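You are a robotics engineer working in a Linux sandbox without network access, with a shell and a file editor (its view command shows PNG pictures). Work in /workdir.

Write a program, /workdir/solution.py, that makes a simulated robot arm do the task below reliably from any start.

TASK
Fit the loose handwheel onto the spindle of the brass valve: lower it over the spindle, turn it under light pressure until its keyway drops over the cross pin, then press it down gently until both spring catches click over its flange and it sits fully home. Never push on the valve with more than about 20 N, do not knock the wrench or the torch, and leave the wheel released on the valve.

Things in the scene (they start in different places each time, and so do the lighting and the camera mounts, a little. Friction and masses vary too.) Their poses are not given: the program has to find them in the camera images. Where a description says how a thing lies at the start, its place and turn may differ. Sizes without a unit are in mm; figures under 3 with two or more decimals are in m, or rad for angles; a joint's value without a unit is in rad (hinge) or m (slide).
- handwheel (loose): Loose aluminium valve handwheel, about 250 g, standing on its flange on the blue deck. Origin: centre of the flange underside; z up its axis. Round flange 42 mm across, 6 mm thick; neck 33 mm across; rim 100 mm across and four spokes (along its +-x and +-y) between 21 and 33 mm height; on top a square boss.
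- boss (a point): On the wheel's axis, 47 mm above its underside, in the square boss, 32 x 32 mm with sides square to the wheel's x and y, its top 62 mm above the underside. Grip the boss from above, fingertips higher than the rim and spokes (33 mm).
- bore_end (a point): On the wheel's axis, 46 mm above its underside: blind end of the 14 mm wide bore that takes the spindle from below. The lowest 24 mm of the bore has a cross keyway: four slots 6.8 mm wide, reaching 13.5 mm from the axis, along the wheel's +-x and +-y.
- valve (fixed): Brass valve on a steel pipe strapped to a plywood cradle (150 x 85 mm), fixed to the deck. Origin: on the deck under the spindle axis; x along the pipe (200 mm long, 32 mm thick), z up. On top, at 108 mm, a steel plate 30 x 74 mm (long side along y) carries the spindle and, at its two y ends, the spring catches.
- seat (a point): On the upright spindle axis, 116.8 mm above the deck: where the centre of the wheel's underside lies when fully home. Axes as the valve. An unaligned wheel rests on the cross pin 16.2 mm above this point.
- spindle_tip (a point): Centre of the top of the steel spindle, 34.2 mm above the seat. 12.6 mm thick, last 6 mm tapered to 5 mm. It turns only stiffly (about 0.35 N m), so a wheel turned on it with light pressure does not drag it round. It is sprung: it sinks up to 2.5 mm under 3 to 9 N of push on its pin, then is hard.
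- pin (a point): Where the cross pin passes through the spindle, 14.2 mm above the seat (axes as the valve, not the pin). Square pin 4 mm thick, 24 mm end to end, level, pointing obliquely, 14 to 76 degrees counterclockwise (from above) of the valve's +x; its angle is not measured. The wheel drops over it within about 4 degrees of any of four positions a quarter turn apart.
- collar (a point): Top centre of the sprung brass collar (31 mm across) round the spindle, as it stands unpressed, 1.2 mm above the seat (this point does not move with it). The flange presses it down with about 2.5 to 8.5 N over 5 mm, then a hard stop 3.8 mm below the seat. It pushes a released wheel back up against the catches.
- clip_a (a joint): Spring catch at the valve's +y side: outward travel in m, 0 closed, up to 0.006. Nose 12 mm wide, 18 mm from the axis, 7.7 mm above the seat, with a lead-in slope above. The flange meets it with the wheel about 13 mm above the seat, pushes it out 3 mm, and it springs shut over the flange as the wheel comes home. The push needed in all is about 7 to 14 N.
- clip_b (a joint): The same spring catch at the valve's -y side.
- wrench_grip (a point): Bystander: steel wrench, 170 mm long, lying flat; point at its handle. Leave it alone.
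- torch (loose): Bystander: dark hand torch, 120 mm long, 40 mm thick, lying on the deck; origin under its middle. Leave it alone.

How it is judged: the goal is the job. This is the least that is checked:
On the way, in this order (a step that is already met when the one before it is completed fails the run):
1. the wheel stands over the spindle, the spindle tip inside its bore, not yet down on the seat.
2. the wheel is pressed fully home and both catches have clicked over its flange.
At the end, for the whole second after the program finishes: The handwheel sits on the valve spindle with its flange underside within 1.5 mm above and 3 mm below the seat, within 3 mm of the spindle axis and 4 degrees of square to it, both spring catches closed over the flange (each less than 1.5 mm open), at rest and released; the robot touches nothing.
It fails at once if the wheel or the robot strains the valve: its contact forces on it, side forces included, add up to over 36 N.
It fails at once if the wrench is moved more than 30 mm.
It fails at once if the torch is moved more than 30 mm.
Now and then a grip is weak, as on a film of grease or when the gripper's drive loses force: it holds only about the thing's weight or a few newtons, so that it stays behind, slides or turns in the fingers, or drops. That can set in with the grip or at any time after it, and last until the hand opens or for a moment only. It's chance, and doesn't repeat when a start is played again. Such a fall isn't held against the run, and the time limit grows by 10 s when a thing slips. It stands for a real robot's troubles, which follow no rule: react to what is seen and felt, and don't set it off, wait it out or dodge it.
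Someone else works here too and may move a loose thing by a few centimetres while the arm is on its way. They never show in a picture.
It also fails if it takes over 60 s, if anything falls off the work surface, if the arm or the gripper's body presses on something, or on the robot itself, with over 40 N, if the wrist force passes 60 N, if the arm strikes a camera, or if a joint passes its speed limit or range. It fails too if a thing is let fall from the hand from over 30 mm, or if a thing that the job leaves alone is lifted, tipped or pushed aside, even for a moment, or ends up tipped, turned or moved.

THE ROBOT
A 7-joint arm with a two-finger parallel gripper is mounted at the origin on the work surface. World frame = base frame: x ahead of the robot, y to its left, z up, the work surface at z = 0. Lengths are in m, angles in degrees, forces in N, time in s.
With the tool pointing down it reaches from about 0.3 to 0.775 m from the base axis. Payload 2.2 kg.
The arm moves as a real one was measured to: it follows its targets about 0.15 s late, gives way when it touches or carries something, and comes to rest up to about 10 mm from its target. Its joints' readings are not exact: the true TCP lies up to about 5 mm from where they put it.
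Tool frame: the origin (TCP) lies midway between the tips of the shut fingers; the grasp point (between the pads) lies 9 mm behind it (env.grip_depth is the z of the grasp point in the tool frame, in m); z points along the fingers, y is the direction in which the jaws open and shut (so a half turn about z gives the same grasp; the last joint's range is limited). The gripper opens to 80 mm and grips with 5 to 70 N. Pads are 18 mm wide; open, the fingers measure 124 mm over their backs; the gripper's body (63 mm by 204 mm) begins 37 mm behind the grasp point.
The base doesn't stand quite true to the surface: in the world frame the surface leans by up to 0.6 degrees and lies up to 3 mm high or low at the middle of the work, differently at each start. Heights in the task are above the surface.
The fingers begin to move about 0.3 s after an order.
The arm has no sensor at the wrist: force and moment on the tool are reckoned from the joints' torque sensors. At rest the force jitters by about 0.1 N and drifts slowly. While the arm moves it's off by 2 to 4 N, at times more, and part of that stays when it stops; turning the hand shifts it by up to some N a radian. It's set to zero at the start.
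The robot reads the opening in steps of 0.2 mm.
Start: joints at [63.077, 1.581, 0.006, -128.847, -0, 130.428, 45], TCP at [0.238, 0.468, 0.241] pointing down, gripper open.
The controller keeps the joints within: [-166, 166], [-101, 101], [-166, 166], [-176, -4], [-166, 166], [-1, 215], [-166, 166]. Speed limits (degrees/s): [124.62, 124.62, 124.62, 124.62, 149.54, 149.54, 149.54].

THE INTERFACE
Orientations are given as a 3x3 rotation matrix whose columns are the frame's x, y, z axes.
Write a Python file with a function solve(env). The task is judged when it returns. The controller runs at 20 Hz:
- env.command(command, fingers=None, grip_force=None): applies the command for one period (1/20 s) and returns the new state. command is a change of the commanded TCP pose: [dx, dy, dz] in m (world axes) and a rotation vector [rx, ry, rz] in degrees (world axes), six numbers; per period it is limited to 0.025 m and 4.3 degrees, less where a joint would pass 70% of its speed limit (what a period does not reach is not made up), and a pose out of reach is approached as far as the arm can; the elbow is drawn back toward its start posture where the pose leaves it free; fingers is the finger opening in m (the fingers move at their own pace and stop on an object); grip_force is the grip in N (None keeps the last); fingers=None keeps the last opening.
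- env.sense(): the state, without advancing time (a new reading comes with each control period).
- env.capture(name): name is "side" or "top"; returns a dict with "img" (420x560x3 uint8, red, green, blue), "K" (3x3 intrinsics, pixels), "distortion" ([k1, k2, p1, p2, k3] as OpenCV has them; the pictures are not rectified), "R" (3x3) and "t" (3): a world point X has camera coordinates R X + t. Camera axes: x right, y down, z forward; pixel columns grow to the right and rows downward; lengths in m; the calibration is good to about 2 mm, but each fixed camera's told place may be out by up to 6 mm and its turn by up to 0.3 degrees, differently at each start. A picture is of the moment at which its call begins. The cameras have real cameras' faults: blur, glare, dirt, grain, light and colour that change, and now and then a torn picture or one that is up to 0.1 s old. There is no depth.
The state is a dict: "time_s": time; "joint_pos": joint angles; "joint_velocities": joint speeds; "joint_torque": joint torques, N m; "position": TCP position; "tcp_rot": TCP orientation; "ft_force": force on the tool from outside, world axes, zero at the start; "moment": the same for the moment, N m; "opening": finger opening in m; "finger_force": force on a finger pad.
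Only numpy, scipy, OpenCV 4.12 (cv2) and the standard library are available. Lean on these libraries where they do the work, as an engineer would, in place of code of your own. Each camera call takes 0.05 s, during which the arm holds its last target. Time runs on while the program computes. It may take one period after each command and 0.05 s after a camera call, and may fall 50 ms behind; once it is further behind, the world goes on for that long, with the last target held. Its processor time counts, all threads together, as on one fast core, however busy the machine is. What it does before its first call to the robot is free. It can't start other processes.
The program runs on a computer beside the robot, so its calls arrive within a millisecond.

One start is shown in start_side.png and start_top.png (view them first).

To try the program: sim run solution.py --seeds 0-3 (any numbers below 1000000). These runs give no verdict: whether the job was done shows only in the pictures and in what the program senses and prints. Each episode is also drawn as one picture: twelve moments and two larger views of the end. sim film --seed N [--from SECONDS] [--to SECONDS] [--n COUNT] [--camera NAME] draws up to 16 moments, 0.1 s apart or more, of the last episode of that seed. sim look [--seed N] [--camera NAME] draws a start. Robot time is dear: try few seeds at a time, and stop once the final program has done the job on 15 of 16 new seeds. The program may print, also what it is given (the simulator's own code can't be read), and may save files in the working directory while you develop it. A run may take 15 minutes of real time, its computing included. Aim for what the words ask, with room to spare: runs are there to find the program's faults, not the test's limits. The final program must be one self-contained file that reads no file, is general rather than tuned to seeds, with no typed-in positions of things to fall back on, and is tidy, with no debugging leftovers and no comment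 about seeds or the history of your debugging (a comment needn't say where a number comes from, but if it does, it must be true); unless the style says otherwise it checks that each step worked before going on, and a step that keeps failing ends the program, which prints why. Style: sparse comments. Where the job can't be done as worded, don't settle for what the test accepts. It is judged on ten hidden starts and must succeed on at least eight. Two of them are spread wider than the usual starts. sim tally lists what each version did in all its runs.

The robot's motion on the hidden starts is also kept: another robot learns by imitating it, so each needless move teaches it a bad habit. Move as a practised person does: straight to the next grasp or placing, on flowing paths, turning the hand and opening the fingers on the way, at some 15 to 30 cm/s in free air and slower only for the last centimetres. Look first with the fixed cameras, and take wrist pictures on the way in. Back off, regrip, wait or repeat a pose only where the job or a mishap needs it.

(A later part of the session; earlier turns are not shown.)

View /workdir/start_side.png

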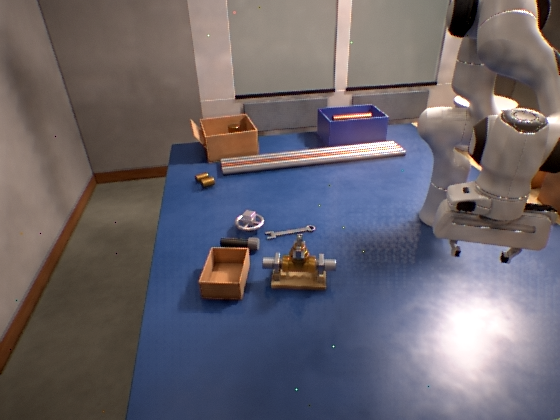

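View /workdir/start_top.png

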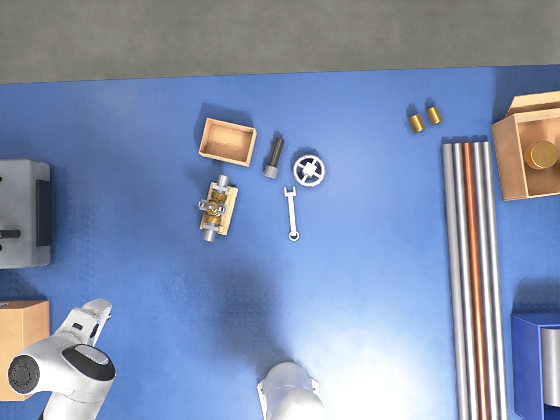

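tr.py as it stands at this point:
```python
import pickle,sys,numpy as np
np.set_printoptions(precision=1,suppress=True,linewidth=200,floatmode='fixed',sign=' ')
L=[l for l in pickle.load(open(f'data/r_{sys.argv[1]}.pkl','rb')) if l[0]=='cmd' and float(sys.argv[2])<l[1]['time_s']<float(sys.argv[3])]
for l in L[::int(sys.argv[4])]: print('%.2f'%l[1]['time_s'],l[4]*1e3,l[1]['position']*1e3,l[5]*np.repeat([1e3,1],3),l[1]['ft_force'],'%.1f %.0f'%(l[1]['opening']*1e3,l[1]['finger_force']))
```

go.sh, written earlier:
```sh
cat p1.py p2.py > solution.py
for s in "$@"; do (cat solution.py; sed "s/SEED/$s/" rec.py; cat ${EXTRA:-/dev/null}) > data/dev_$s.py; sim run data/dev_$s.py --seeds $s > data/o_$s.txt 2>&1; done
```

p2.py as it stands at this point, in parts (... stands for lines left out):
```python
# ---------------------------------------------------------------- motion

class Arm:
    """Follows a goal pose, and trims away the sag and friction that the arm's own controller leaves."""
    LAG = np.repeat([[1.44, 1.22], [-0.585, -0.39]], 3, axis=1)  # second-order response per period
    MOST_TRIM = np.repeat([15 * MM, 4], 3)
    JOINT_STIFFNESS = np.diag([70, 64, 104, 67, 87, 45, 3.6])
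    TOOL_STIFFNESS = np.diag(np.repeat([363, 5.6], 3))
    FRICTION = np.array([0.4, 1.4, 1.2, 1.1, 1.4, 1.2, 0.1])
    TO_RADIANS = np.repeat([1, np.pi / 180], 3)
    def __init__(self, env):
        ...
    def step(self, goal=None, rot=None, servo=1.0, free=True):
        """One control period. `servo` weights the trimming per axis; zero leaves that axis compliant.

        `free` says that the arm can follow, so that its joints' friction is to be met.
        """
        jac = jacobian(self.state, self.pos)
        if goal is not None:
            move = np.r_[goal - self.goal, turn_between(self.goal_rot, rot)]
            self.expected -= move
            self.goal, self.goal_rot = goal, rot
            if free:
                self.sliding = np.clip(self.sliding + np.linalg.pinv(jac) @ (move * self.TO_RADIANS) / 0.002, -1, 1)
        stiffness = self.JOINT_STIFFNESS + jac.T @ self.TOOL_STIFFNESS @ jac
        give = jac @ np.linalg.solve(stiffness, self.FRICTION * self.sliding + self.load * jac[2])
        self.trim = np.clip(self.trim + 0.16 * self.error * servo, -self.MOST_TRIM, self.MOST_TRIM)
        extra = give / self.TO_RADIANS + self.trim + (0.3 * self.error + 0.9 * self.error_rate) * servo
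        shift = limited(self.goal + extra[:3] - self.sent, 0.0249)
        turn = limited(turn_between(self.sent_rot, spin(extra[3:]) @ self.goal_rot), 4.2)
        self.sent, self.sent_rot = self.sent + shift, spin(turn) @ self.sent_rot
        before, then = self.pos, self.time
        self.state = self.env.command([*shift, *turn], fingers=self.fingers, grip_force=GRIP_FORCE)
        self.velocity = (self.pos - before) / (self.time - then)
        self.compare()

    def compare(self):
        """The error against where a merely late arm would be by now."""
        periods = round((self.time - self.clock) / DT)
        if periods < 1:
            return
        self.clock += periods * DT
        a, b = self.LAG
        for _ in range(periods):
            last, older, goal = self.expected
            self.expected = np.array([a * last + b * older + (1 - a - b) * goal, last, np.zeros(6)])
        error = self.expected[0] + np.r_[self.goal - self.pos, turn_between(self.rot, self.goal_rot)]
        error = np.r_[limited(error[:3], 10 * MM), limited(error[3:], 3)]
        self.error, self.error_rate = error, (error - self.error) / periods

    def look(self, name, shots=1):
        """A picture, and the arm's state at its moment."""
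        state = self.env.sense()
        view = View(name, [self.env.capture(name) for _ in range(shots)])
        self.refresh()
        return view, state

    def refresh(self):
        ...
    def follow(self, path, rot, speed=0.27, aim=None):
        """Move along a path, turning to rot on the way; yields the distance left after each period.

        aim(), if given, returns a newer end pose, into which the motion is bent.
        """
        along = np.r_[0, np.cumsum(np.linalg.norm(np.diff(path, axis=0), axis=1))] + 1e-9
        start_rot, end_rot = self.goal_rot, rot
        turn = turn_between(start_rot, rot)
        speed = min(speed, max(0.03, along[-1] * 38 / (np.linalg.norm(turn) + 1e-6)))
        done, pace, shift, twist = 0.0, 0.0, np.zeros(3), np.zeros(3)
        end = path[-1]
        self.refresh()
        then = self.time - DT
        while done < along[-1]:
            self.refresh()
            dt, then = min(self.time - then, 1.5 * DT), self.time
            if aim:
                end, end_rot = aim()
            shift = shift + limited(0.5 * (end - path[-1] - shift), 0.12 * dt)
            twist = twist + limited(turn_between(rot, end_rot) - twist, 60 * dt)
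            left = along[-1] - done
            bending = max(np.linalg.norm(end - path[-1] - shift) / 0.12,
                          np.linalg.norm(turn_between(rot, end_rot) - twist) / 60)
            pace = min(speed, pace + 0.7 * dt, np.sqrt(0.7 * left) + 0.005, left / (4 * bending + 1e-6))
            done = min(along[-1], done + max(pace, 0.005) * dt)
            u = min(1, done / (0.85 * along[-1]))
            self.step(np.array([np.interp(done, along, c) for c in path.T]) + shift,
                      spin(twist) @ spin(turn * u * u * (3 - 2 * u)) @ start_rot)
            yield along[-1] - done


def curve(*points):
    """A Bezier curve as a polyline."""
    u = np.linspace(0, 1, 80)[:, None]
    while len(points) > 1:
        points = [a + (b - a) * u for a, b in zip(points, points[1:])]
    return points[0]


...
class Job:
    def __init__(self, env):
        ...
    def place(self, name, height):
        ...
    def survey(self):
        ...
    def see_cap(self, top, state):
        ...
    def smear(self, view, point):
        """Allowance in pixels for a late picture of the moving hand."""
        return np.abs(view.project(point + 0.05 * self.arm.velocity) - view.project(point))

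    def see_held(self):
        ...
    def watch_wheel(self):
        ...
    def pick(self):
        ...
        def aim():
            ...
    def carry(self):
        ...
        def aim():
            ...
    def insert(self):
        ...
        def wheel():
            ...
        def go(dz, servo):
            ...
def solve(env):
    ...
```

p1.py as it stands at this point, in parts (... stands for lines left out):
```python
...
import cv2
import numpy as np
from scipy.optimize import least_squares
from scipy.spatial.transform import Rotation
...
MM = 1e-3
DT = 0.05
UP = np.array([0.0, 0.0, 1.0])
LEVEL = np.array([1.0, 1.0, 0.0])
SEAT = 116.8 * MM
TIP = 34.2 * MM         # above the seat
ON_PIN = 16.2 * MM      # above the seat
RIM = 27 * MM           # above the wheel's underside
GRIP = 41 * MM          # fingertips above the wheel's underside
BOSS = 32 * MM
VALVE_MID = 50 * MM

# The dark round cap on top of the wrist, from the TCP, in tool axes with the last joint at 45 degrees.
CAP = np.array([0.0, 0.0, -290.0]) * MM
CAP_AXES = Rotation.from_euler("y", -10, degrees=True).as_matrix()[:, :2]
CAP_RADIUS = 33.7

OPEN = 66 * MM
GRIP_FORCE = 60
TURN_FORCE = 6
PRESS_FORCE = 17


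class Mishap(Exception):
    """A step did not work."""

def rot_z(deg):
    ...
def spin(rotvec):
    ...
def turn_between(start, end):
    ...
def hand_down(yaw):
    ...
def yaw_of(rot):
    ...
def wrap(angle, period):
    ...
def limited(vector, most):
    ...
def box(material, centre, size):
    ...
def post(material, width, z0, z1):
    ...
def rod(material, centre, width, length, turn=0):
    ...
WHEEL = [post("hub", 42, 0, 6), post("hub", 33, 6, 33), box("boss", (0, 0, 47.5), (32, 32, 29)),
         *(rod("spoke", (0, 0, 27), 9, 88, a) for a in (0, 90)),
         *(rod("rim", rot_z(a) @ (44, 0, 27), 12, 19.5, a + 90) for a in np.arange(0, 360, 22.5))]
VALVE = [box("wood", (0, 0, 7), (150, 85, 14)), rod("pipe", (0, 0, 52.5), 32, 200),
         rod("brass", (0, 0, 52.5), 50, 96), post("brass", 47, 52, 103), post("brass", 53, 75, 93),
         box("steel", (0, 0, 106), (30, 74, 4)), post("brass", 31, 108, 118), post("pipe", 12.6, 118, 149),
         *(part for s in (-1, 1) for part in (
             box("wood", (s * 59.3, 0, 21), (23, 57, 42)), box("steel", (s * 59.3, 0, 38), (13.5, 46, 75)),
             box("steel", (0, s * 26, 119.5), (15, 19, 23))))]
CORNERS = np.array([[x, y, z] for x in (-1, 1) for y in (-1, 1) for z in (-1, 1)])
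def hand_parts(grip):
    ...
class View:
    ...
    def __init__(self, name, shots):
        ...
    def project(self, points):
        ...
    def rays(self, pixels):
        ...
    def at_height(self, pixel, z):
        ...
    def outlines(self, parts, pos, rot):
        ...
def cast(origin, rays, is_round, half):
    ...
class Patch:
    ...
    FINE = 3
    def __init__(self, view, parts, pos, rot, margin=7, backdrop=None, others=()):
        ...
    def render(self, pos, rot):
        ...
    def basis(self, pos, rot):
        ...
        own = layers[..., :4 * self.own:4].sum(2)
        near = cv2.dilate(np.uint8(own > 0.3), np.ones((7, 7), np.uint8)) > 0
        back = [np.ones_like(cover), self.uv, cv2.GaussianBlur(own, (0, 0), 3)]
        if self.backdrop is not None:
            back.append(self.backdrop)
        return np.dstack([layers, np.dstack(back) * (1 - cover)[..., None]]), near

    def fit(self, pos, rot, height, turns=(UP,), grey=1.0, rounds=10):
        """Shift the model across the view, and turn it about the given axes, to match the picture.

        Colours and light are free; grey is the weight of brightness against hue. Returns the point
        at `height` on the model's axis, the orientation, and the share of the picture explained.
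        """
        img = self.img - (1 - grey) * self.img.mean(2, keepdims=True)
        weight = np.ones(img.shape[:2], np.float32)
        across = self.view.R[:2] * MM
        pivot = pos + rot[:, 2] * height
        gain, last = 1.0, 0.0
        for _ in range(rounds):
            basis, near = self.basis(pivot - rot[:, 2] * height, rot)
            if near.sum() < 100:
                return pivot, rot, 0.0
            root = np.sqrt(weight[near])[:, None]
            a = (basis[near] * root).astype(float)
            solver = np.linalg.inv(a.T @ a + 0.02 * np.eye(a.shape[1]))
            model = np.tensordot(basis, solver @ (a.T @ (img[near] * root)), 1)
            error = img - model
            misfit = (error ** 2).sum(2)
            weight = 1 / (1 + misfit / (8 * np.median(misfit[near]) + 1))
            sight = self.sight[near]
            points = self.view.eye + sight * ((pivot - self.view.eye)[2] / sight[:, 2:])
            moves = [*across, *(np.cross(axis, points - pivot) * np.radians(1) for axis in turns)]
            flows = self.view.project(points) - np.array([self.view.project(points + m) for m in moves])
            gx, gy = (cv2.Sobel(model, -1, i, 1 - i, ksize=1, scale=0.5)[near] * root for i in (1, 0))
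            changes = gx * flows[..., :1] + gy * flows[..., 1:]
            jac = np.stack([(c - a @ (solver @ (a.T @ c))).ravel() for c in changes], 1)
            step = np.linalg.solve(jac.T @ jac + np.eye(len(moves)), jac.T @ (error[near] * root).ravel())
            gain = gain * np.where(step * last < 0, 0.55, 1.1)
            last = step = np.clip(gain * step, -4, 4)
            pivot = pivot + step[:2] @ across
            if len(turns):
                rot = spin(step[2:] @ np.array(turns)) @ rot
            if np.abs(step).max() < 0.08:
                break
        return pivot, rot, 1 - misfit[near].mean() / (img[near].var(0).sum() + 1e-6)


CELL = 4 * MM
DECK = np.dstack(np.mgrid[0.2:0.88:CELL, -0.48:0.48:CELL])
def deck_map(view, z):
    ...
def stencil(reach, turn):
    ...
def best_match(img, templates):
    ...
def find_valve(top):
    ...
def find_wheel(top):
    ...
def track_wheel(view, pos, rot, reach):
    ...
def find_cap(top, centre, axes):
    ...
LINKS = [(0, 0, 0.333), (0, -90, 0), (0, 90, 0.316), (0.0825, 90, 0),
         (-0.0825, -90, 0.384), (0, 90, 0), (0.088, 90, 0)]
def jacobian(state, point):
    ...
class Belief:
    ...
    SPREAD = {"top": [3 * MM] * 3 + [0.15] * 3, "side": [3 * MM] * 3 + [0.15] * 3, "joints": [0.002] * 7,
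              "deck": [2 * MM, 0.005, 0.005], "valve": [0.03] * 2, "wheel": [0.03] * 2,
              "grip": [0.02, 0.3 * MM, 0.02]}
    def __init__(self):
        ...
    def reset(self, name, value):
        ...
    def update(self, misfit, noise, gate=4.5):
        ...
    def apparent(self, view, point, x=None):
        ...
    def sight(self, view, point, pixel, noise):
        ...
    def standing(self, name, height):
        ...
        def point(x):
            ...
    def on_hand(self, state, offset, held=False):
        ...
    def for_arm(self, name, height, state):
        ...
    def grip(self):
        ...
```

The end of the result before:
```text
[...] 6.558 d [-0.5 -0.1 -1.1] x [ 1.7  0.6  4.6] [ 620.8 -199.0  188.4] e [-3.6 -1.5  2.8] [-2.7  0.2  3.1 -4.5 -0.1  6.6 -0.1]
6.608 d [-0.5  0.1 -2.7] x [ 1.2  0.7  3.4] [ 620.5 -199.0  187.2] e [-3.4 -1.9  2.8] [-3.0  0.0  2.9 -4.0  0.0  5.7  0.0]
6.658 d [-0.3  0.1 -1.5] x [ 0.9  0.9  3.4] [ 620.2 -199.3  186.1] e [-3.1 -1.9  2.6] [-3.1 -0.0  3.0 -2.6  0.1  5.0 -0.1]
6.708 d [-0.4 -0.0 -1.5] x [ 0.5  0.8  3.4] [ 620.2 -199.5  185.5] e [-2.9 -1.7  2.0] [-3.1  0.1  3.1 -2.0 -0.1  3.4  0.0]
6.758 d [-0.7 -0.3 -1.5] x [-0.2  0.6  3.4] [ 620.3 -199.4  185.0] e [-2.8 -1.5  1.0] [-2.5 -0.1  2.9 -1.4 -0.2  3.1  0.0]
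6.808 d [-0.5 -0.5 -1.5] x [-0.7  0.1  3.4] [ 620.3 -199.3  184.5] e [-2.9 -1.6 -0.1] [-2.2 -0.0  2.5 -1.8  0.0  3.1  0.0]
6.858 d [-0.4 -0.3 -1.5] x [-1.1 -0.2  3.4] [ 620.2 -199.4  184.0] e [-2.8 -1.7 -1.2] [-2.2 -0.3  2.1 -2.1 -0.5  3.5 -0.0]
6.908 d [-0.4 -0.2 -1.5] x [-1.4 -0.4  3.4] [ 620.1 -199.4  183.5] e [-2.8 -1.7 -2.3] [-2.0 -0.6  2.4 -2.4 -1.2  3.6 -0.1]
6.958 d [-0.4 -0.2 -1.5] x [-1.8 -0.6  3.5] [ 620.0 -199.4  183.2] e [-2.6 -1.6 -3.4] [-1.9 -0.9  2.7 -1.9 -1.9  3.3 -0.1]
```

```bash
cd /workdir; cat > p2.py <<'E'
# ---------------------------------------------------------------- motion

class Arm:
    """Follows a goal pose, and trims away the sag and friction that the arm's own controller leaves."""
    LAG = np.repeat([[1.40, 1.22], [-0.55, -0.39]], 3, axis=1)  # second-order response per period
    MOST_TRIM = np.repeat([15 * MM, 4], 3)
    JOINT_STIFFNESS = np.diag([70, 64, 104, 67, 87, 45, 3.6])
    TOOL_STIFFNESS = np.diag(np.repeat([363, 5.6], 3))
    FRICTION = np.array([0.3, 1.0, 0.8, 0.8, 1.0, 0.8, 0.1])
    TO_RADIANS = np.repeat([1, np.pi / 180], 3)

    def __init__(self, env):
        self.env = env
        self.state = env.sense()
        self.goal, self.goal_rot = self.pos.copy(), self.rot.copy()
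        self.sent, self.sent_rot = self.goal, self.goal_rot
        self.expected = np.zeros((3, 6))  # the last two poses and the last goal, from the present goal
        self.trim, self.error, self.error_rate = np.zeros((3, 6))
        self.velocity = np.zeros(3)
        self.sliding = np.zeros(7)        # each joint's direction of travel, -1 to 1
        self.clock = self.time
        self.load = 0.0
        self.fingers = None

    pos = property(lambda self: self.state["position"])
    rot = property(lambda self: self.state["tcp_rot"])
    time = property(lambda self: self.state["time_s"])
    force = property(lambda self: self.state["ft_force"])
    opening = property(lambda self: self.state["opening"])

    def step(self, goal=None, rot=None, servo=1.0, free=True):
        """One control period. `servo` weights the trimming per axis; zero leaves that axis compliant.

        `free` says that the arm can follow, so that its joints' friction is to be met.
        """
        move = np.zeros(6)
        if goal is not None:
            move = np.r_[goal - self.goal, turn_between(self.goal_rot, rot)]
            self.expected -= move
            self.goal, self.goal_rot = goal, rot
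        nudge = 0.14 * self.error * servo
        self.trim = np.clip(self.trim + nudge, -self.MOST_TRIM, self.MOST_TRIM)
        extra = self.give(move + nudge, free) + self.trim + (0.3 * self.error + 0.8 * self.error_rate) * servo
        shift = limited(self.goal + extra[:3] - self.sent, 0.0249)
        turn = limited(turn_between(self.sent_rot, spin(extra[3:]) @ self.goal_rot), 4.2)
        self.sent, self.sent_rot = self.sent + shift, spin(turn) @ self.sent_rot
        before, then = self.pos, self.time
        self.state = self.env.command([*shift, *turn], fingers=self.fingers, grip_force=GRIP_FORCE)
        self.velocity = (self.pos - before) / (self.time - then)
        self.compare()

    def give(self, move, free):
        """How far friction and the load will keep the arm from its target."""
        jac = jacobian(self.state, self.pos)
        if free:
            running = np.radians(self.state["joint_velocities"]) * DT
            travel = running + np.linalg.pinv(jac) @ (move * self.TO_RADIANS - jac @ running)
            self.sliding = np.clip(self.sliding + travel / 0.004, -1, 1)
        stiffness = self.JOINT_STIFFNESS + jac.T @ self.TOOL_STIFFNESS @ jac
        return jac @ np.linalg.solve(stiffness, self.FRICTION * self.sliding + self.load * jac[2]) / self.TO_RADIANS

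    def compare(self):
        """The error against where a merely late arm would be by now."""
        periods = int((self.time - self.clock) / DT + 0.4)
        if periods < 1:
            return
        self.clock = self.time
        a, b = self.LAG
        for _ in range(periods):
            last, older, goal = self.expected
            self.expected = np.array([a * last + b * older + (1 - a - b) * goal, last, np.zeros(6)])
        error = self.expected[0] + np.r_[self.goal - self.pos, turn_between(self.rot, self.goal_rot)]
        error = np.r_[limited(error[:3], 10 * MM), limited(error[3:], 3)]
        self.error, self.error_rate = error, (error - self.error) / periods

    def refresh(self):
        self.state = self.env.sense()
        self.compare()

    def look(self, name, shots=1):
        """A picture, and the arm's state at its moment."""
        state = self.env.sense()
        view = View(name, [self.env.capture(name) for _ in range(shots)])
        self.refresh()
        return view, state

    def follow(self, path, rot, aim=None):
        """Move along a path, turning to rot on the way; yields the distance left after each period.

        aim(), if given, returns a newer end pose, into which the motion is bent.
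        """
        along = np.cumsum(np.r_[1e-6, np.linalg.norm(np.diff(path, axis=0), axis=1)])
        start_rot = self.goal_rot
        turn = turn_between(start_rot, rot)
        speed = np.clip(along[-1] * 38 / (np.linalg.norm(turn) + 1e-6), 0.01, SPEED)
        left, pace, shift, twist = along[-1], 0.0, np.zeros(3), np.zeros(3)
        self.refresh()
        then = self.time - DT
        while left > 0:
            dt, then = min(self.time - then, 1.5 * DT), self.time
            end, end_rot = aim() if aim else (path[-1], rot)
            to_shift, to_twist = end - path[-1] - shift, turn_between(rot, end_rot) - twist
            shift = shift + limited(0.5 * to_shift, 0.12 * dt)
            twist = twist + limited(to_twist, 50 * dt)
            bending = max(np.linalg.norm(to_shift) / 0.12, np.linalg.norm(to_twist) / 50)
            pace = min(speed, pace + 0.7 * dt, np.sqrt(0.8 * left), left / max(0.27, 3.5 * bending))
            left = max(0.0, left - (pace + 0.008) * dt)
            done = along[-1] - left
            u = min(1, done / (0.85 * along[-1]))
            self.step(np.array([np.interp(done, along, c) for c in path.T]) + shift,
                      spin(twist) @ spin(turn * u * u * (3 - 2 * u)) @ start_rot)
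            yield left

    def move(self, path, rot):
        for _ in self.follow(path, rot):
            pass


def curve(*points):
    """A Bezier curve as a polyline."""
    u = np.linspace(0, 1, 80)[:, None]
    while len(points) > 1:
        points = [a + (b - a) * u for a, b in zip(points, points[1:])]
    return points[0]


class Fitting:
    """Works the held wheel onto the spindle by feel, starting in free air above it."""
    FREE = np.array([1, 1, 0, 1, 1, 1])
    YIELDING = np.array([0, 0, 0, 0.5, 0.5, 0])

    def __init__(self, arm, seat, grip):
        self.arm, self.seat, self.grip = arm, seat, grip.copy()
        self.axis = seat.copy()
        self.yaw = yaw_of(arm.goal_rot)
        self.zero = arm.force
        self.heights, self.pushes = [], []

    wheel = property(lambda self: self.arm.pos + self.arm.rot @ self.grip)
    height = property(lambda self: (self.wheel - self.seat)[2])
    push = property(lambda self: (self.arm.force - self.zero)[2])

    def step(self, force, speed=0.03, yielding=True, offset=0.0):
        """One period of sinking until the valve is pushed with `force`; if yielding, the spindle guides."""
        arm = self.arm
        if arm.opening < BOSS - 5 * MM:
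            raise Mishap("the wheel slipped out of the hand")
        if yielding:
            sideways = (arm.force - self.zero) * LEVEL
            self.axis += 0.25 * (self.wheel - self.axis) + 0.1 * MM * (sideways - limited(sideways, 2.5))
        rise = np.clip(0.28 * MM * (self.push - force), -speed * DT, 4 * MM)
        rot = hand_down(self.yaw)
        goal = (self.axis + offset - rot @ self.grip) * LEVEL + (arm.goal[2] + rise) * UP
        arm.step(goal, rot, self.YIELDING if yielding else self.FREE, free=not yielding)
        self.heights.append(self.height)
        self.pushes.append(self.push)

    def stalled(self, force, periods=3):
        return (len(self.pushes) >= periods and min(self.pushes[-periods:]) > force
                and np.ptp(self.heights[-periods:]) < 0.3 * MM * periods)

    def approach(self):
        """Down to the spindle's tip, no faster than the arm closes in on its axis."""
        forces = []
        for k in range(50):
            gap = self.height - TIP + 0.15 * self.arm.velocity[2]
            aligned = np.linalg.norm((self.wheel - self.axis)[:2]) < 1.2 * MM or k > 25
            if self.height > TIP + 4 * MM and self.push < 3:
                forces.append(self.arm.force)
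                self.zero = np.median(forces[-6:], axis=0)
            if self.height < TIP + 4 * MM and aligned or self.stalled(3.5):
                return
            self.step(9, np.clip(4 * (gap - 2 * MM), 0.025 if aligned else 0.002, 0.05), yielding=False)

    def lower(self):
        """Over the spindle and onto the pin. False if the wheel stops on the tip instead."""
        touched = False
        for _ in range(70):
            touched = touched or self.push > 2.5 or self.height < TIP - 6 * MM
            self.step(TURN_FORCE + 1, yielding=touched)
            if self.stalled(3) if self.height < INSIDE else self.stalled(4.5, 6):
                break
        return self.height < INSIDE

    def search(self):
        """Slide in a widening spiral until the spindle's tip finds the bore."""
        level = self.height
        for t in np.arange(0, 5, DT):
            offset = (1.5 + 1.8 * t) * MM * rot_z(330 * t)[:, 0]
            self.step(TURN_FORCE - 1, yielding=False, offset=offset)
            caught = np.linalg.norm((self.arm.force - self.zero)[:2]) > 11
            if self.height < level - 3 * MM or caught:
                self.axis = self.wheel
                return self.lower()
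        return False

    def turn(self, sense, span):
        """Turn under light pressure until the wheel drops. Returns the height it dropped from, or None."""
        torques = []
        for _ in range(round(span / TURN_SPEED / DT)):
            level, push = np.median(self.heights[-5:]), np.median(self.pushes[-5:])
            self.yaw += sense * TURN_SPEED * DT
            self.step(TURN_FORCE)
            torques.append(self.arm.state["moment"][2])
            sunk = (level - self.height) / MM
            blocked = sense * (self.yaw - yaw_of(self.arm.rot)) > 7.5 and np.ptp(torques[-6:]) > 0.25
            if len(torques) > 2 and sunk > 0.7 and sunk + 0.3 * (push - self.push) > 2.1 or blocked:
                self.yaw = yaw_of(self.arm.rot) + sense * (-3 if blocked else 1)
                return level
        return None

    def press(self, level):
        """Push until the wheel stops. True if that is past the catches, on the collar's hard stop."""
        for _ in range(80):
            self.step(PRESS_FORCE, 0.026)
            home = level - self.height > 15 * MM or self.height < 0
            if home and self.stalled(11.5) or self.stalled(PRESS_FORCE - 1.5, 8):
                return home
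        return False

    def ease(self, force):
        for _ in range(15):
            if self.push < force + 1.5:
                return
            self.step(force)

    def key_and_press(self):
        sense = -1
        for _ in range(4):
            level = self.turn(sense, 100)
            if level is None:
                sense = -sense
            elif self.press(level):
                return
            self.ease(TURN_FORCE)
        raise Mishap("the wheel does not go home on the spindle")

    def release(self):
        """Open the fingers, and take the load off the arm before they let go."""
        arm = self.arm
        arm.fingers = OPEN
        rest, rot = arm.pos.copy(), arm.rot.copy()
        for _ in range(30):
            arm.load, arm.trim, arm.sliding = 0.6 * arm.load, 0.6 * arm.trim, 0.6 * arm.sliding
            arm.step(rest + 0.6 * (arm.goal - rest), rot, servo=0, free=False)
            if arm.opening > BOSS + 8 * MM:
                arm.load = 0.0
                return
        raise Mishap("the fingers do not open")


# ---------------------------------------------------------------- the job

class Job:
    def __init__(self, env):
        self.belief = Belief()
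        self.arm = Arm(env)
        self.park = self.arm.pos.copy()
        self.base = "wheel", 0.0  # on whose axis, and how high, the loose wheel stands
        self.valve_yaw = self.wheel_rot = self.wheel_pixel = self.backdrop = None

    def place(self, name, height):
        return self.belief.for_arm(name, height, self.arm.state)

    def from_valve(self, points):
        return np.linalg.norm((points - self.place("valve", 0))[..., :2], axis=-1)

    def survey(self):
        belief = self.belief
        for _ in range(3):
            top, state = self.arm.look("top", 3)
            side, _ = self.arm.look("side", 3)
            valve, wheel = find_valve(top), find_wheel(top)
            if valve and wheel:
                break
        else:
            raise Mishap("the valve and the wheel were not both found")
        middle, rot = valve
        self.valve_yaw = yaw_of(rot)
        point = belief.standing("valve", VALVE_MID)
        belief.reset("valve", middle[:2])
        belief.sight(top, point, top.project(middle), 0.2)
        self.see_cap(top, state)
        rim = self.see_wheel(top, side, *wheel)
        pos = belief.apparent(side, point) - VALVE_MID * UP
        middle = Patch(side, VALVE, pos, rot).fit(pos, rot, VALVE_MID, turns=(), grey=0.5)[0]
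        belief.sight(side, point, side.project(middle), (0.25, 0.5))
        hole = np.zeros(side.img.shape[:2], np.uint8)
        outline = side.outlines(WHEEL, rim - RIM * UP, self.wheel_rot).reshape(-1, 2)
        cv2.fillConvexPoly(hole, cv2.convexHull(np.int32(outline.round())), 1)
        self.backdrop = np.float32(cv2.inpaint(np.uint8(side.img), cv2.dilate(hole, None), 2, cv2.INPAINT_TELEA))

    def see_wheel(self, top, side, rim, rot):
        """Take in a wheel that the top camera found on the deck."""
        belief = self.belief
        point = belief.standing("wheel", RIM)
        belief.reset("wheel", rim[:2])
        belief.sight(top, point, top.project(rim), 0.2)
        expected = belief.apparent(side, point)
        rim, _, quality = track_wheel(side, expected - RIM * UP, rot, 6)
        if quality < 0.45 or not belief.sight(side, point, side.project(rim), 0.3):
            rim = expected
        self.base, self.wheel_rot, self.wheel_pixel = ("wheel", 0.0), rot, side.project(rim)
        return rim

    def watch_wheel(self):
        """Follow the wheel if it has been moved."""
        side, _ = self.arm.look("side")
        point = self.belief.standing("wheel", RIM)
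        expected = self.belief.apparent(side, point)
        rim, rot, quality = track_wheel(side, expected - RIM * UP, self.wheel_rot, 26)
        pixel = side.project(rim)
        if quality > 0.45 and np.linalg.norm(pixel - self.wheel_pixel) > 1.1:
            self.belief.reset("wheel", side.at_height(pixel, expected[2])[:2])
            self.belief.sight(side, point, pixel, 0.3)
            self.wheel_pixel = pixel
            if abs(wrap(yaw_of(rot) - yaw_of(self.wheel_rot), 90)) > 10:
                self.wheel_rot = rot

    def smear(self, view, point):
        """Allowance in pixels for a late picture of the moving hand."""
        return np.abs(view.project(point + 0.05 * self.arm.velocity) - view.project(point))

    def see_cap(self, top, state):
        wrist = rot_z(45 - state["joint_pos"][6])
        point = self.belief.on_hand(state, wrist @ CAP)
        centre = self.belief.apparent(top, point)
        pixel = find_cap(top, centre, state["tcp_rot"] @ wrist @ CAP_AXES)
        if pixel is not None:
            slant = np.linalg.norm((centre - top.eye)[:2])
            self.belief.sight(top, point, pixel, 0.2 + 2 * slant ** 2 + self.smear(top, centre))

    def see_held(self, slides=(0,)):
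        """Sight the held wheel, trying the given slides in the fingers. False if it has slipped."""
        belief = self.belief
        side, state = self.arm.look("side")
        point = belief.on_hand(state, -RIM * UP, held=True)
        rot = state["tcp_rot"] * (1, -1, -1)
        expected = belief.apparent(side, point)
        fits = []
        for slide in np.multiply(slides, MM):
            pos = expected - (RIM + slide) * rot[:, 2]
            patch = Patch(side, WHEEL, pos, rot, backdrop=self.backdrop, others=hand_parts(belief.grip + slide * UP))
            rim = patch.fit(pos, rot, RIM, turns=(), rounds=6)[0]
            fits.append((patch.evidence(rim - RIM * rot[:, 2], rot), rim))
        rim = max(fits, key=lambda fit: fit[0])[1]
        slide = (rim - expected) @ side.R[1] / -side.R[1, 2]
        if slide > 4.5 * MM:
            belief.grip[2] += slide
            return False
        belief.sight(side, point, side.project(rim), 0.25 + self.smear(side, rim))
        return True

    def reach(self):
        """Bring the open fingers round the boss."""
        arm, (name, height) = self.arm, self.base
        end = self.place(name, height + GRIP)

        def awkwardness(yaw):
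            across, along = np.abs((self.place("valve", 0) - end) @ rot_z(yaw))[:2]
            return abs(yaw - 68) + 200 * (name == "wheel" and np.hypot(max(across - 0.035, 0), max(along - 0.105, 0)) < 0.05)

        def aim():
            return self.place(name, height + GRIP), hand_down(yaw + wrap(yaw_of(self.wheel_rot) - yaw, 90))

        yaw = min((wrap(yaw_of(self.wheel_rot), 90) + turn for turn in (0, 90)), key=awkwardness)
        over = end * LEVEL + max(arm.goal[2], end[2] + 0.06) * UP
        for lift in np.arange(0, 0.2, 0.02):
            path = curve(arm.goal, (arm.goal + over) / 2 + lift * UP, (end + 4 * over) / 5 + lift * UP, end)
            if name == "valve" or (path[self.from_valve(path) < 0.09, 2] > min(0.175, path[0, 2] - MM)).all():
                break
        looks = [(0.3, lambda: self.see_cap(*arm.look("top"))), (0.13, self.watch_wheel), (0.055, self.watch_wheel)]
        arm.fingers = OPEN
        forces = []
        for left in arm.follow(path, hand_down(yaw), aim):
            forces.append(arm.force[2])
            if left < 0.04 and forces[-1] - np.median(forces[-10:]) > 9 and arm.pos[2] > end[2] + 8 * MM:
                arm.fingers = OPEN
                arm.move(curve(arm.goal, arm.pos + 0.05 * UP), arm.goal_rot)
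                raise Mishap("the fingers met something above the wheel")
            if left < 4 * MM:
                arm.fingers = 0.0
            if name == "wheel" and looks and left < looks[0][0]:
                looks.pop(0)[1]()

    def grasp(self):
        arm, belief = self.arm, self.belief
        for _ in range(20):
            if arm.opening < BOSS + 14 * MM:
                break
            arm.step()
        self.see_cap(*arm.look("top"))
        for _ in range(12):
            before = arm.opening
            arm.step(servo=0)
            if abs(before - arm.opening) < 0.3 * MM and abs(arm.opening - BOSS) < 1.5 * MM:
                break
        else:
            raise Mishap(f"the fingers closed to {arm.opening / MM:.0f} mm, not on the boss")
        state = arm.state
        belief.reset("grip", GRIP * UP)
        held, stood = belief.on_hand(state, np.zeros(3), held=True), belief.standing(*self.base)
        belief.update(lambda x: ((held(x) - stood(x)) @ state["tcp_rot"])[::2], (0.6 * MM, 0.4 * MM))
        self.see_held()
        arm.load = WEIGHT

    def carry(self):
        """To just above the spindle, with the keyway short of where the pin can lie. False after a slip."""
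        arm = self.arm
        rot = hand_down(80 + wrap(self.valve_yaw - 80, 90))

        def aim():
            return self.place("valve", SEAT + TIP + 20 * MM) - rot @ self.belief.grip, rot

        end = aim()[0]
        arch = min(1, self.from_valve(arm.goal) / 0.1) * UP
        for left in arm.follow(curve(arm.goal, arm.goal + 0.17 * arch, end + 0.06 * arch, end), rot, aim):
            if arm.opening < BOSS - 5 * MM:
                raise Mishap("the wheel slipped out of the hand")
            if left < 1 * MM:
                break
        self.see_cap(*arm.look("top"))
        arm.step()
        return self.see_held((0, 7, 14))

    def fit(self, firm):
        arm = self.arm
        fitting = Fitting(arm, self.place("valve", SEAT), self.belief.grip)
        fitting.approach()
        if not (fitting.lower() or fitting.search()):
            raise Mishap("the bore did not find the spindle")
        if not firm:
            self.regrip(fitting)
        fitting.key_and_press()
        fitting.release()
        self.wheel_rot = rot_z(yaw_of(arm.rot))
        arm.move(curve(arm.goal, arm.goal + 0.06 * UP), arm.goal_rot)

    def regrip(self, fitting):
        """Let a wheel that slipped settle on the pin, and take it again at the right height."""
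        arm = self.arm
        fitting.release()
        deeper = np.clip(arm.pos[2] - fitting.seat[2] - ON_PIN - GRIP, 0, 20 * MM)
        arm.move(curve(arm.goal, arm.goal - deeper * UP), arm.goal_rot)
        fitting.zero = arm.force - WEIGHT * UP
        arm.fingers = 0.0
        for _ in range(20):
            arm.step(servo=0)
            if arm.opening < BOSS + 1 * MM:
                break
        fitting.grip[2] = arm.pos[2] - fitting.seat[2] - ON_PIN
        fitting.lower()

    def run(self):
        self.survey()
        self.reach()
        self.grasp()
        self.fit(self.carry())


def solve(env):
    try:
        Job(env).run()
        print("The wheel is home and released.")
    except Mishap as why:
        print("Stopped:", why)
E
python3 - <<'E'
s=open('p1.py').read()
s=s.replace('''RIM = 27''','''INSIDE = 23 * MM        # a wheel lower than this above the seat has the spindle in its bore
RIM = 27''').replace("GRIP = 41","GRIP = 42").replace('''GRIP_FORCE = 60
''','''SPEED = 0.26
TURN_SPEED = 25
WEIGHT = 2.45
GRIP_FORCE = 60
''')
s=s.replace('''    def fit(self, pos''','''    def evidence(self, pos, rot):
        """How much better the picture is explained with the model than without it, 0 to 1."""
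        basis, near = self.basis(pos, rot)
        bare = [np.ones(near.shape), self.uv, basis[..., 4 * self.own:4 * len(self.materials)]]
        if self.backdrop is not None:
            bare.append(self.backdrop)
        seen, misfits = self.img[near], []
        for a in (basis[near].astype(float), np.dstack(bare)[near]):
            misfits.append(np.abs(seen - a @ np.linalg.lstsq(a, seen, rcond=1e-4)[0]).sum())
        return 1 - misfits[0] / (misfits[1] + 1e-6)

    def fit(self, pos''')
open('p1.py','w').write(s)
E
cat >> rec.py <<'E'
import sys as _s
_fs=Fitting.step
def _st(s,*a,**k):
    _fs(s,*a,**k); arm=s.arm
    _F.write(' '.join(map(str,("%.2f"%arm.time,_s._getframe(1).f_code.co_name,(s.wheel-s.seat)/MM,arm.force-s.zero,"%.1f %.1f"%(yaw_of(arm.rot),s.yaw-yaw_of(arm.rot)),np.degrees(arm.rot[:2,2]),"%.2f %.1f %.0f\n"%(arm.state["moment"][2],arm.opening/MM,arm.state["finger_force"]))))); _F.flush()
_F=open('data/f_SEED.txt','w'); Fitting.step=_st
def _wrap(c,n):
    f=getattr(c,n)
    def g(s,*a,**k):
        r=f(s,*a,**k)
        print('%.2f'%s.arm.time,n,r if r is None else np.round(r,4),*(((s.wheel-s.seat)/MM,'maxF %.1f'%max(s.pushes)) if c is Fitting else (s.belief.grip/MM,))); return r
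    setattr(c,n,g)
for _n in ('approach','lower','search','turn','press'): _wrap(Fitting,_n)
for _n in ('grasp','carry','regrip'): _wrap(Job,_n)
E
bash go.sh 15 3; cat data/o_15.txt data/o_3.txt; python3 tr.py 15 1.8 7 2; head -50 data/f_15.txt; python3 tr.py 15 0 70 1 | tail -32
```

```text
seed 15: stopped at 6.32 s: the program stopped with an error, or used up its computing time (6.32 s, 0.22 s of it while the program computed)
  peaks (forces smoothed over 0.04 s; joint_speed as a share of its limit): {'wrist_N': 5.78, 'joint_speed': 0.4}
  printed:
    Traceback (most recent call last):
      File "/workdir/data/dev_15.py", line 934, in solve
        try: _solve(e)
             ~~~~~~^^^
      File "/workdir/data/dev_15.py", line 916, in solve
        Job(env).run()
        ~~~~~~~~~~~~^^
      File "/workdir/data/dev_15.py", line 911, in run
        self.fit(self.carry())
                 ~~~~~~~~~~^^
      File "/workdir/data/dev_15.py", line 946, in g
        print('%.2f'%s.arm.time,n,r if r is None else np.round(r,4),*(((s.wheel-s.seat)/MM,'maxF %.1f'%max(s.pushes)) if c is Fitting else (s.belief.grip/MM,))); return r
                                                      ~~~~~~~~^^^^^
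    numpy._core._exceptions._UFuncOutputCastingError: Cannot cast ufunc 'multiply' output from dtype('float64') to dtype('bool') with casting rule 'same_kind'
    3.72 grasp None [-1.2 -0.1 40.6]
seed 15 drawn, picture: /workdir/pics/film_37_15.png
1 run
seed 3: stopped at 6.81 s: the program stopped with an error, or used up its computing time (6.81 s, 0.16 s of it while the program computed)
  peaks (forces smoothed over 0.04 s; joint_speed as a share of its limit): {'wrist_N': 3.87, 'joint_speed': 0.38}; upsets: ['handwheel was moved 25 mm at 2.4 s']
  printed:
    Traceback (most recent call last):
      File "/workdir/data/dev_3.py", line 934, in solve
        try: _solve(e)
             ~~~~~~^^^
      File "/workdir/data/dev_3.py", line 916, in solve
        Job(env).run()
        ~~~~~~~~~~~~^^
      File "/workdir/data/dev_3.py", line 911, in run
        self.fit(self.carry())
                 ~~~~~~~~~~^^
      File "/workdir/data/dev_3.py", line 946, in g
        print('%.2f'%s.arm.time,n,r if r is None else np.round(r,4),*(((s.wheel-s.seat)/MM,'maxF %.1f'%max(s.pushes)) if c is Fitting else (s.belief.grip/MM,))); return r
                                                      ~~~~~~~~^^^^^
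    numpy._core._exceptions._UFuncOutputCastingError: Cannot cast ufunc 'multiply' output from dtype('float64') to dtype('bool') with casting rule 'same_kind'
    4.61 grasp None [ 0.1 -0.0 40.2]
seed 3 drawn, picture: /workdir/pics/film_38_3.png
1 run
1.82 [ 429.8  230.5  186.4] [ 403.2  254.7  203.6] [ 4.4  2.9 -1.0 -0.2  0.1 -0.1] [ 0.5 -0.1  2.6] 66.1 0
1.92 [ 444.2  212.7  172.4] [ 418.7  234.1  192.3] [ 2.8  5.9 -0.0  0.1  0.3 -0.1] [-1.0 -0.9  1.3] 66.1 0
2.02 [ 457.4  196.4  155.8] [ 432.3  219.0  180.8] [ 4.2  4.7  0.0  0.0  0.3 -0.2] [-1.9  0.4  2.5] 66.1 0
2.22 [ 473.7  176.2  125.3] [ 457.1  195.6  155.7] [ 2.7 -0.7 -2.6 -0.0  0.2 -0.2] [-1.0  0.1  2.5] 66.1 0
2.32 [ 481.3  166.8  102.3] [ 464.2  187.4  141.5] [ 4.5 -5.3 -5.3  0.1  0.1 -0.4] [-1.6  1.0  3.2] 66.1 0
2.47 [ 486.2  160.8   77.3] [ 477.7  162.7  104.9] [ 4.3  0.7 -2.9 -0.1  0.0 -0.1] [ 0.2 -3.0  1.3] 66.1 0
2.57 [ 487.6  159.1   64.7] [ 484.1  157.0   83.0] [ 1.7  7.1  3.4  0.4 -0.1  0.0] [ 0.8 -3.9 -1.7] 66.1 0
2.67 [ 488.1  158.4   56.3] [ 486.3  164.1   67.9] [ 1.0  0.4  4.2  0.4 -0.1 -0.3] [ 0.6  0.5 -1.4] 66.1 0
2.77 [ 488.3  158.1   50.6] [ 487.1  166.5   57.6] [ 1.6 -8.4  2.8  0.2 -0.1 -0.5] [-0.4  0.3  0.3] 66.1 0
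2.87 [ 488.4  158.0   46.9] [ 489.1  159.9   51.1] [ 0.7 -6.0  1.6  0.1 -0.0 -0.4] [ 0.1 -1.6  1.5] 66.1 0
2.97 [ 488.4  157.9   44.4] [ 490.8  155.9   47.7] [-1.4  0.7  0.4  0.1 -0.0 -0.1] [ 0.3 -1.8  1.3] 66.1 0
3.07 [ 488.4  157.9   42.8] [ 490.1  159.0   46.0] [-2.1  0.9 -0.9 -0.1 -0.0 -0.1] [ 0.5 -1.7  1.3] 66.1 0
3.17 [ 488.5  157.9   41.7] [ 488.9  161.8   44.3] [-0.9 -3.1 -1.5 -0.2 -0.0 -0.5] [ 0.7 -0.2  0.7] 66.1 0
3.27 [ 488.5  157.9   41.7] [ 489.1  160.3   42.4] [-0.5 -3.5 -1.0 -0.2 -0.0 -0.5] [ 0.6 -0.0  0.3] 63.8 0
3.37 [ 488.5  157.9   41.7] [ 489.6  157.9   41.3] [-1.0 -1.0 -0.1 -0.1  0.0 -0.2] [ 0.7 -1.0 -0.1] 55.1 0
3.47 [ 488.5  157.9   41.7] [ 489.5  158.1   41.1] [-1.2  0.3  0.3 -0.2 -0.0 -0.0] [ 0.5 -0.7  0.3] 45.2 0
3.62 [ 488.5  157.9   41.7] [ 489.2  159.8   41.0] [-0.8 -1.6  0.5 -0.3 -0.0  0.1] [-0.3 -0.7  1.9] 31.9 59
3.77 [ 488.5  157.9   43.8] [ 489.4  159.8   40.9] [-0.9 -1.9  0.7 -0.4  0.0  0.2] [-2.4 -0.6  6.6] 31.9 59
3.87 [ 488.7  157.3   53.3] [ 489.9  159.5   41.4] [-1.1 -1.9  0.9 -0.5  0.0  0.3] [-0.7 -0.6 -2.5] 31.9 59
3.97 [ 489.7  154.5   69.6] [ 492.4  158.9   45.4] [-2.3 -1.3  2.5 -0.4  0.2  0.2] [-0.9  0.2 -3.2] 31.9 59
4.07 [ 492.4  146.7   91.6] [ 495.8  158.9   56.5] [-5.4 -2.0  3.8 -0.4  0.8  0.2] [-1.2 -0.1 -4.1] 31.9 59
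4.17 [ 497.2  133.4  114.3] [ 499.1  155.2   76.4] [-7.3 -4.1  3.5 -0.5  0.9  0.1] [-1.0  1.4 -3.7] 31.9 59
4.27 [ 503.2  116.6  134.3] [ 503.5  143.0  103.0] [-8.7 -3.9  0.1 -0.4  0.7  0.4] [-2.0  1.0 -1.5] 31.9 59
4.37 [ 510.0   97.4  151.7] [ 506.5  123.6  128.9] [-8.4  0.3 -4.7 -0.3  0.7  0.6] [-0.6 -0.4 -0.3] 31.9 59
4.47 [ 517.4   76.6  166.8] [ 508.1  103.0  148.6] [-4.6  4.8 -6.5 -0.3  0.5  0.7] [-2.4  0.1  0.4] 31.9 59
4.57 [ 525.2   54.6  180.0] [ 511.6   84.1  163.1] [ 0.2  5.2 -4.7 -0.3  0.3  0.7] [-2.1  0.1 -2.6] 31.9 59
4.67 [ 533.3   31.8  191.5] [ 518.8   64.8  176.0] [ 2.3  2.6 -2.3 -0.2  0.4  0.6] [-1.3  0.9 -2.6] 31.9 59
4.77 [ 541.6    8.4  201.6] [ 527.6   41.9  187.8] [ 1.8  1.3 -1.3 -0.1  0.4  0.4] [ 0.3  1.1 -2.3] 31.9 59
4.87 [550.1 -15.5 210.3] [ 535.6   17.2  198.2] [ 1.4  2.5 -1.0  0.0  0.4  0.4] [ 0.6  0.6 -1.6] 31.9 59
4.97 [558.7 -39.8 217.7] [541.9  -6.3 207.9] [ 2.6  3.3 -1.1  0.0  0.3  0.3] [-1.2  0.9 -0.2] 31.9 59
5.07 [567.4 -64.4 223.8] [548.5 -29.2 216.3] [ 5.1  2.3 -1.7  0.1  0.2  0.2] [-0.6 -0.1  0.5] 31.9 59
5.17 [576.3 -89.3 228.6] [557.2 -53.5 222.9] [ 6.1  1.4 -1.9  0.2  0.2  0.1] [ 0.7 -0.8  0.5] 31.9 59
5.27 [ 585.2 -114.3  232.0] [566.7 -79.0 227.6] [ 5.5  1.9 -1.5  0.5  0.2 -0.1] [-0.4 -0.2 -1.4] 31.9 59
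5.37 [ 594.1 -139.5  233.7] [ 576.1 -103.8  230.7] [ 4.8  2.4 -0.5  0.8  0.1 -0.2] [-1.9 -0.4 -2.0] 31.9 59
5.47 [ 602.3 -162.6  233.0] [ 585.6 -127.8  232.9] [ 4.3  1.5  0.3  0.7 -0.0 -0.2] [-1.4  0.3 -0.7] 31.9 59
5.57 [ 608.3 -179.6  230.3] [ 594.6 -151.6  233.6] [ 3.7  0.8  0.2  0.6 -0.1 -0.3] [-2.4  1.8 -0.3] 31.9 59
5.67 [ 612.2 -190.5  226.6] [ 602.4 -172.3  231.5] [ 3.2  1.2  0.3  0.5 -0.1 -0.2] [-0.5  0.5 -1.8] 31.9 59
5.77 [ 614.5 -197.0  222.6] [ 608.8 -185.5  226.5] [ 2.5  0.8  1.6  0.4 -0.3 -0.2] [-1.9 -0.5 -1.1] 31.9 59
5.87 [ 615.7 -200.6  218.8] [ 614.6 -191.6  221.3] [ 0.6 -2.2  3.5  0.2 -0.5 -0.4] [-2.7 -0.6 -1.2] 31.9 59
5.97 [ 616.3 -202.2  215.7] [ 618.2 -195.5  217.5] [-1.8 -5.0  3.9  0.2 -0.4 -0.5] [-1.8 -0.4 -1.5] 31.9 59
6.07 [ 616.5 -202.8  213.5] [ 619.0 -199.6  215.3] [-2.7 -4.4  2.9  0.1 -0.5 -0.5] [-2.2 -0.4 -1.3] 31.9 59
6.17 [ 616.5 -203.0  211.9] [ 618.1 -201.9  213.6] [-1.9 -2.2  1.5 -0.0 -0.5 -0.4] [-2.6 -0.1 -0.9] 31.9 59
4.67 [ 533.3   31.8  191.5] [ 518.8   64.8  176.0] [ 2.3  2.6 -2.3 -0.2  0.4  0.6] [-1.3  0.9 -2.6] 31.9 59
4.72 [ 537.4   20.1  196.7] [ 523.2   53.8  182.1] [ 2.2  1.6 -1.6 -0.2  0.5  0.5] [ 0.0  1.3 -1.7] 31.9 59
4.77 [ 541.6    8.4  201.6] [ 527.6   41.9  187.8] [ 1.8  1.3 -1.3 -0.1  0.4  0.4] [ 0.3  1.1 -2.3] 31.9 59
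4.82 [545.8  -3.5 206.1] [ 531.8   29.6  193.2] [ 1.4  1.8 -1.2 -0.0  0.4  0.4] [-0.0  1.7 -1.5] 31.9 59
4.87 [550.1 -15.5 210.3] [ 535.6   17.2  198.2] [ 1.4  2.5 -1.0  0.0  0.4  0.4] [ 0.6  0.6 -1.6] 31.9 59
4.92 [554.4 -27.6 214.1] [ 539.0    5.2  203.1] [ 1.7  3.1 -0.9  0.0  0.3  0.4] [-0.1  0.7 -1.0] 31.9 59
4.97 [558.7 -39.8 217.7] [541.9  -6.3 207.9] [ 2.6  3.3 -1.1  0.0  0.3  0.3] [-1.2  0.9 -0.2] 31.9 59
5.02 [563.1 -52.1 220.9] [545.0 -17.7 212.3] [ 3.8  2.9 -1.4  0.0  0.2  0.3] [-0.8  0.9 -0.0] 31.9 59
5.07 [567.4 -64.4 223.8] [548.5 -29.2 216.3] [ 5.1  2.3 -1.7  0.1  0.2  0.2] [-0.6 -0.1  0.5] 31.9 59
5.12 [571.8 -76.8 226.4] [552.6 -41.1 219.8] [ 5.9  1.6 -1.9  0.1  0.2  0.1] [-1.0  0.3  0.8] 31.9 59
5.17 [576.3 -89.3 228.6] [557.2 -53.5 222.9] [ 6.1  1.4 -1.9  0.2  0.2  0.1] [ 0.7 -0.8  0.5] 31.9 59
5.22 [ 580.7 -101.8  230.5] [561.9 -66.2 225.5] [ 5.9  1.5 -1.8  0.4  0.2 -0.0] [-0.6 -0.6 -0.6] 31.9 59
5.27 [ 585.2 -114.3  232.0] [566.7 -79.0 227.6] [ 5.5  1.9 -1.5  0.5  0.2 -0.1] [-0.4 -0.2 -1.4] 31.9 59
5.32 [ 589.6 -126.9  233.1] [571.4 -91.5 229.3] [ 5.1  2.3 -1.0  0.7  0.2 -0.1] [-1.0  0.8 -1.7] 31.9 59
5.37 [ 594.1 -139.5  233.7] [ 576.1 -103.8  230.7] [ 4.8  2.4 -0.5  0.8  0.1 -0.2] [-1.9 -0.4 -2.0] 31.9 59
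5.42 [ 598.4 -151.6  233.6] [ 580.8 -115.8  231.9] [ 4.5  2.1 -0.0  0.8  0.0 -0.2] [-1.7 -0.1 -1.4] 31.9 59
5.47 [ 602.3 -162.6  233.0] [ 585.6 -127.8  232.9] [ 4.3  1.5  0.3  0.7 -0.0 -0.2] [-1.4  0.3 -0.7] 31.9 59
5.52 [ 605.6 -172.0  231.8] [ 590.2 -139.8  233.5] [ 4.0  1.0  0.3  0.7 -0.0 -0.3] [-1.1  0.3 -0.4] 31.9 59
5.57 [ 608.3 -179.6  230.3] [ 594.6 -151.6  233.6] [ 3.7  0.8  0.2  0.6 -0.1 -0.3] [-2.4  1.8 -0.3] 31.9 59
5.62 [ 610.5 -185.7  228.5] [ 598.7 -162.6  233.0] [ 3.4  0.9  0.1  0.6 -0.1 -0.3] [-0.6  0.4 -0.8] 31.9 59
5.67 [ 612.2 -190.5  226.6] [ 602.4 -172.3  231.5] [ 3.2  1.2  0.3  0.5 -0.1 -0.2] [-0.5  0.5 -1.8] 31.9 59
5.72 [ 613.5 -194.2  224.6] [ 605.7 -180.0  229.2] [ 2.9  1.3  0.8  0.5 -0.2 -0.2] [-1.6 -0.2 -0.5] 31.9 59
5.77 [ 614.5 -197.0  222.6] [ 608.8 -185.5  226.5] [ 2.5  0.8  1.6  0.4 -0.3 -0.2] [-1.9 -0.5 -1.1] 31.9 59
5.82 [ 615.2 -199.1  220.6] [ 611.8 -189.1  223.8] [ 1.8 -0.4  2.6  0.3 -0.4 -0.3] [-3.5 -0.6 -2.1] 31.9 59
5.87 [ 615.7 -200.6  218.8] [ 614.6 -191.6  221.3] [ 0.6 -2.2  3.5  0.2 -0.5 -0.4] [-2.7 -0.6 -1.2] 31.9 59
5.92 [ 616.0 -201.6  217.2] [ 616.8 -193.5  219.2] [-0.7 -3.9  3.9  0.2 -0.4 -0.4] [-2.0 -1.0 -1.4] 31.9 59
5.97 [ 616.3 -202.2  215.7] [ 618.2 -195.5  217.5] [-1.8 -5.0  3.9  0.2 -0.4 -0.5] [-1.8 -0.4 -1.5] 31.9 59
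6.02 [ 616.4 -202.5  214.5] [ 618.9 -197.6  216.3] [-2.5 -5.1  3.5  0.1 -0.5 -0.5] [-1.7 -0.1 -1.7] 31.9 59
6.07 [ 616.5 -202.8  213.5] [ 619.0 -199.6  215.3] [-2.7 -4.4  2.9  0.1 -0.5 -0.5] [-2.2 -0.4 -1.3] 31.9 59
6.12 [ 616.5 -202.9  212.6] [ 618.6 -201.1  214.4] [-2.5 -3.3  2.1  0.1 -0.5 -0.4] [-2.2 -0.6 -0.9] 31.9 59
6.17 [ 616.5 -203.0  211.9] [ 618.1 -201.9  213.6] [-1.9 -2.2  1.5 -0.0 -0.5 -0.4] [-2.6 -0.1 -0.9] 31.9 59
6.27 [ 616.5 -203.0  211.9] [ 618.1 -201.5  212.6] [-1.3 -1.6  0.4 -0.2 -0.6 -0.3] [-2.2  0.6 -0.7] 31.9 59
```

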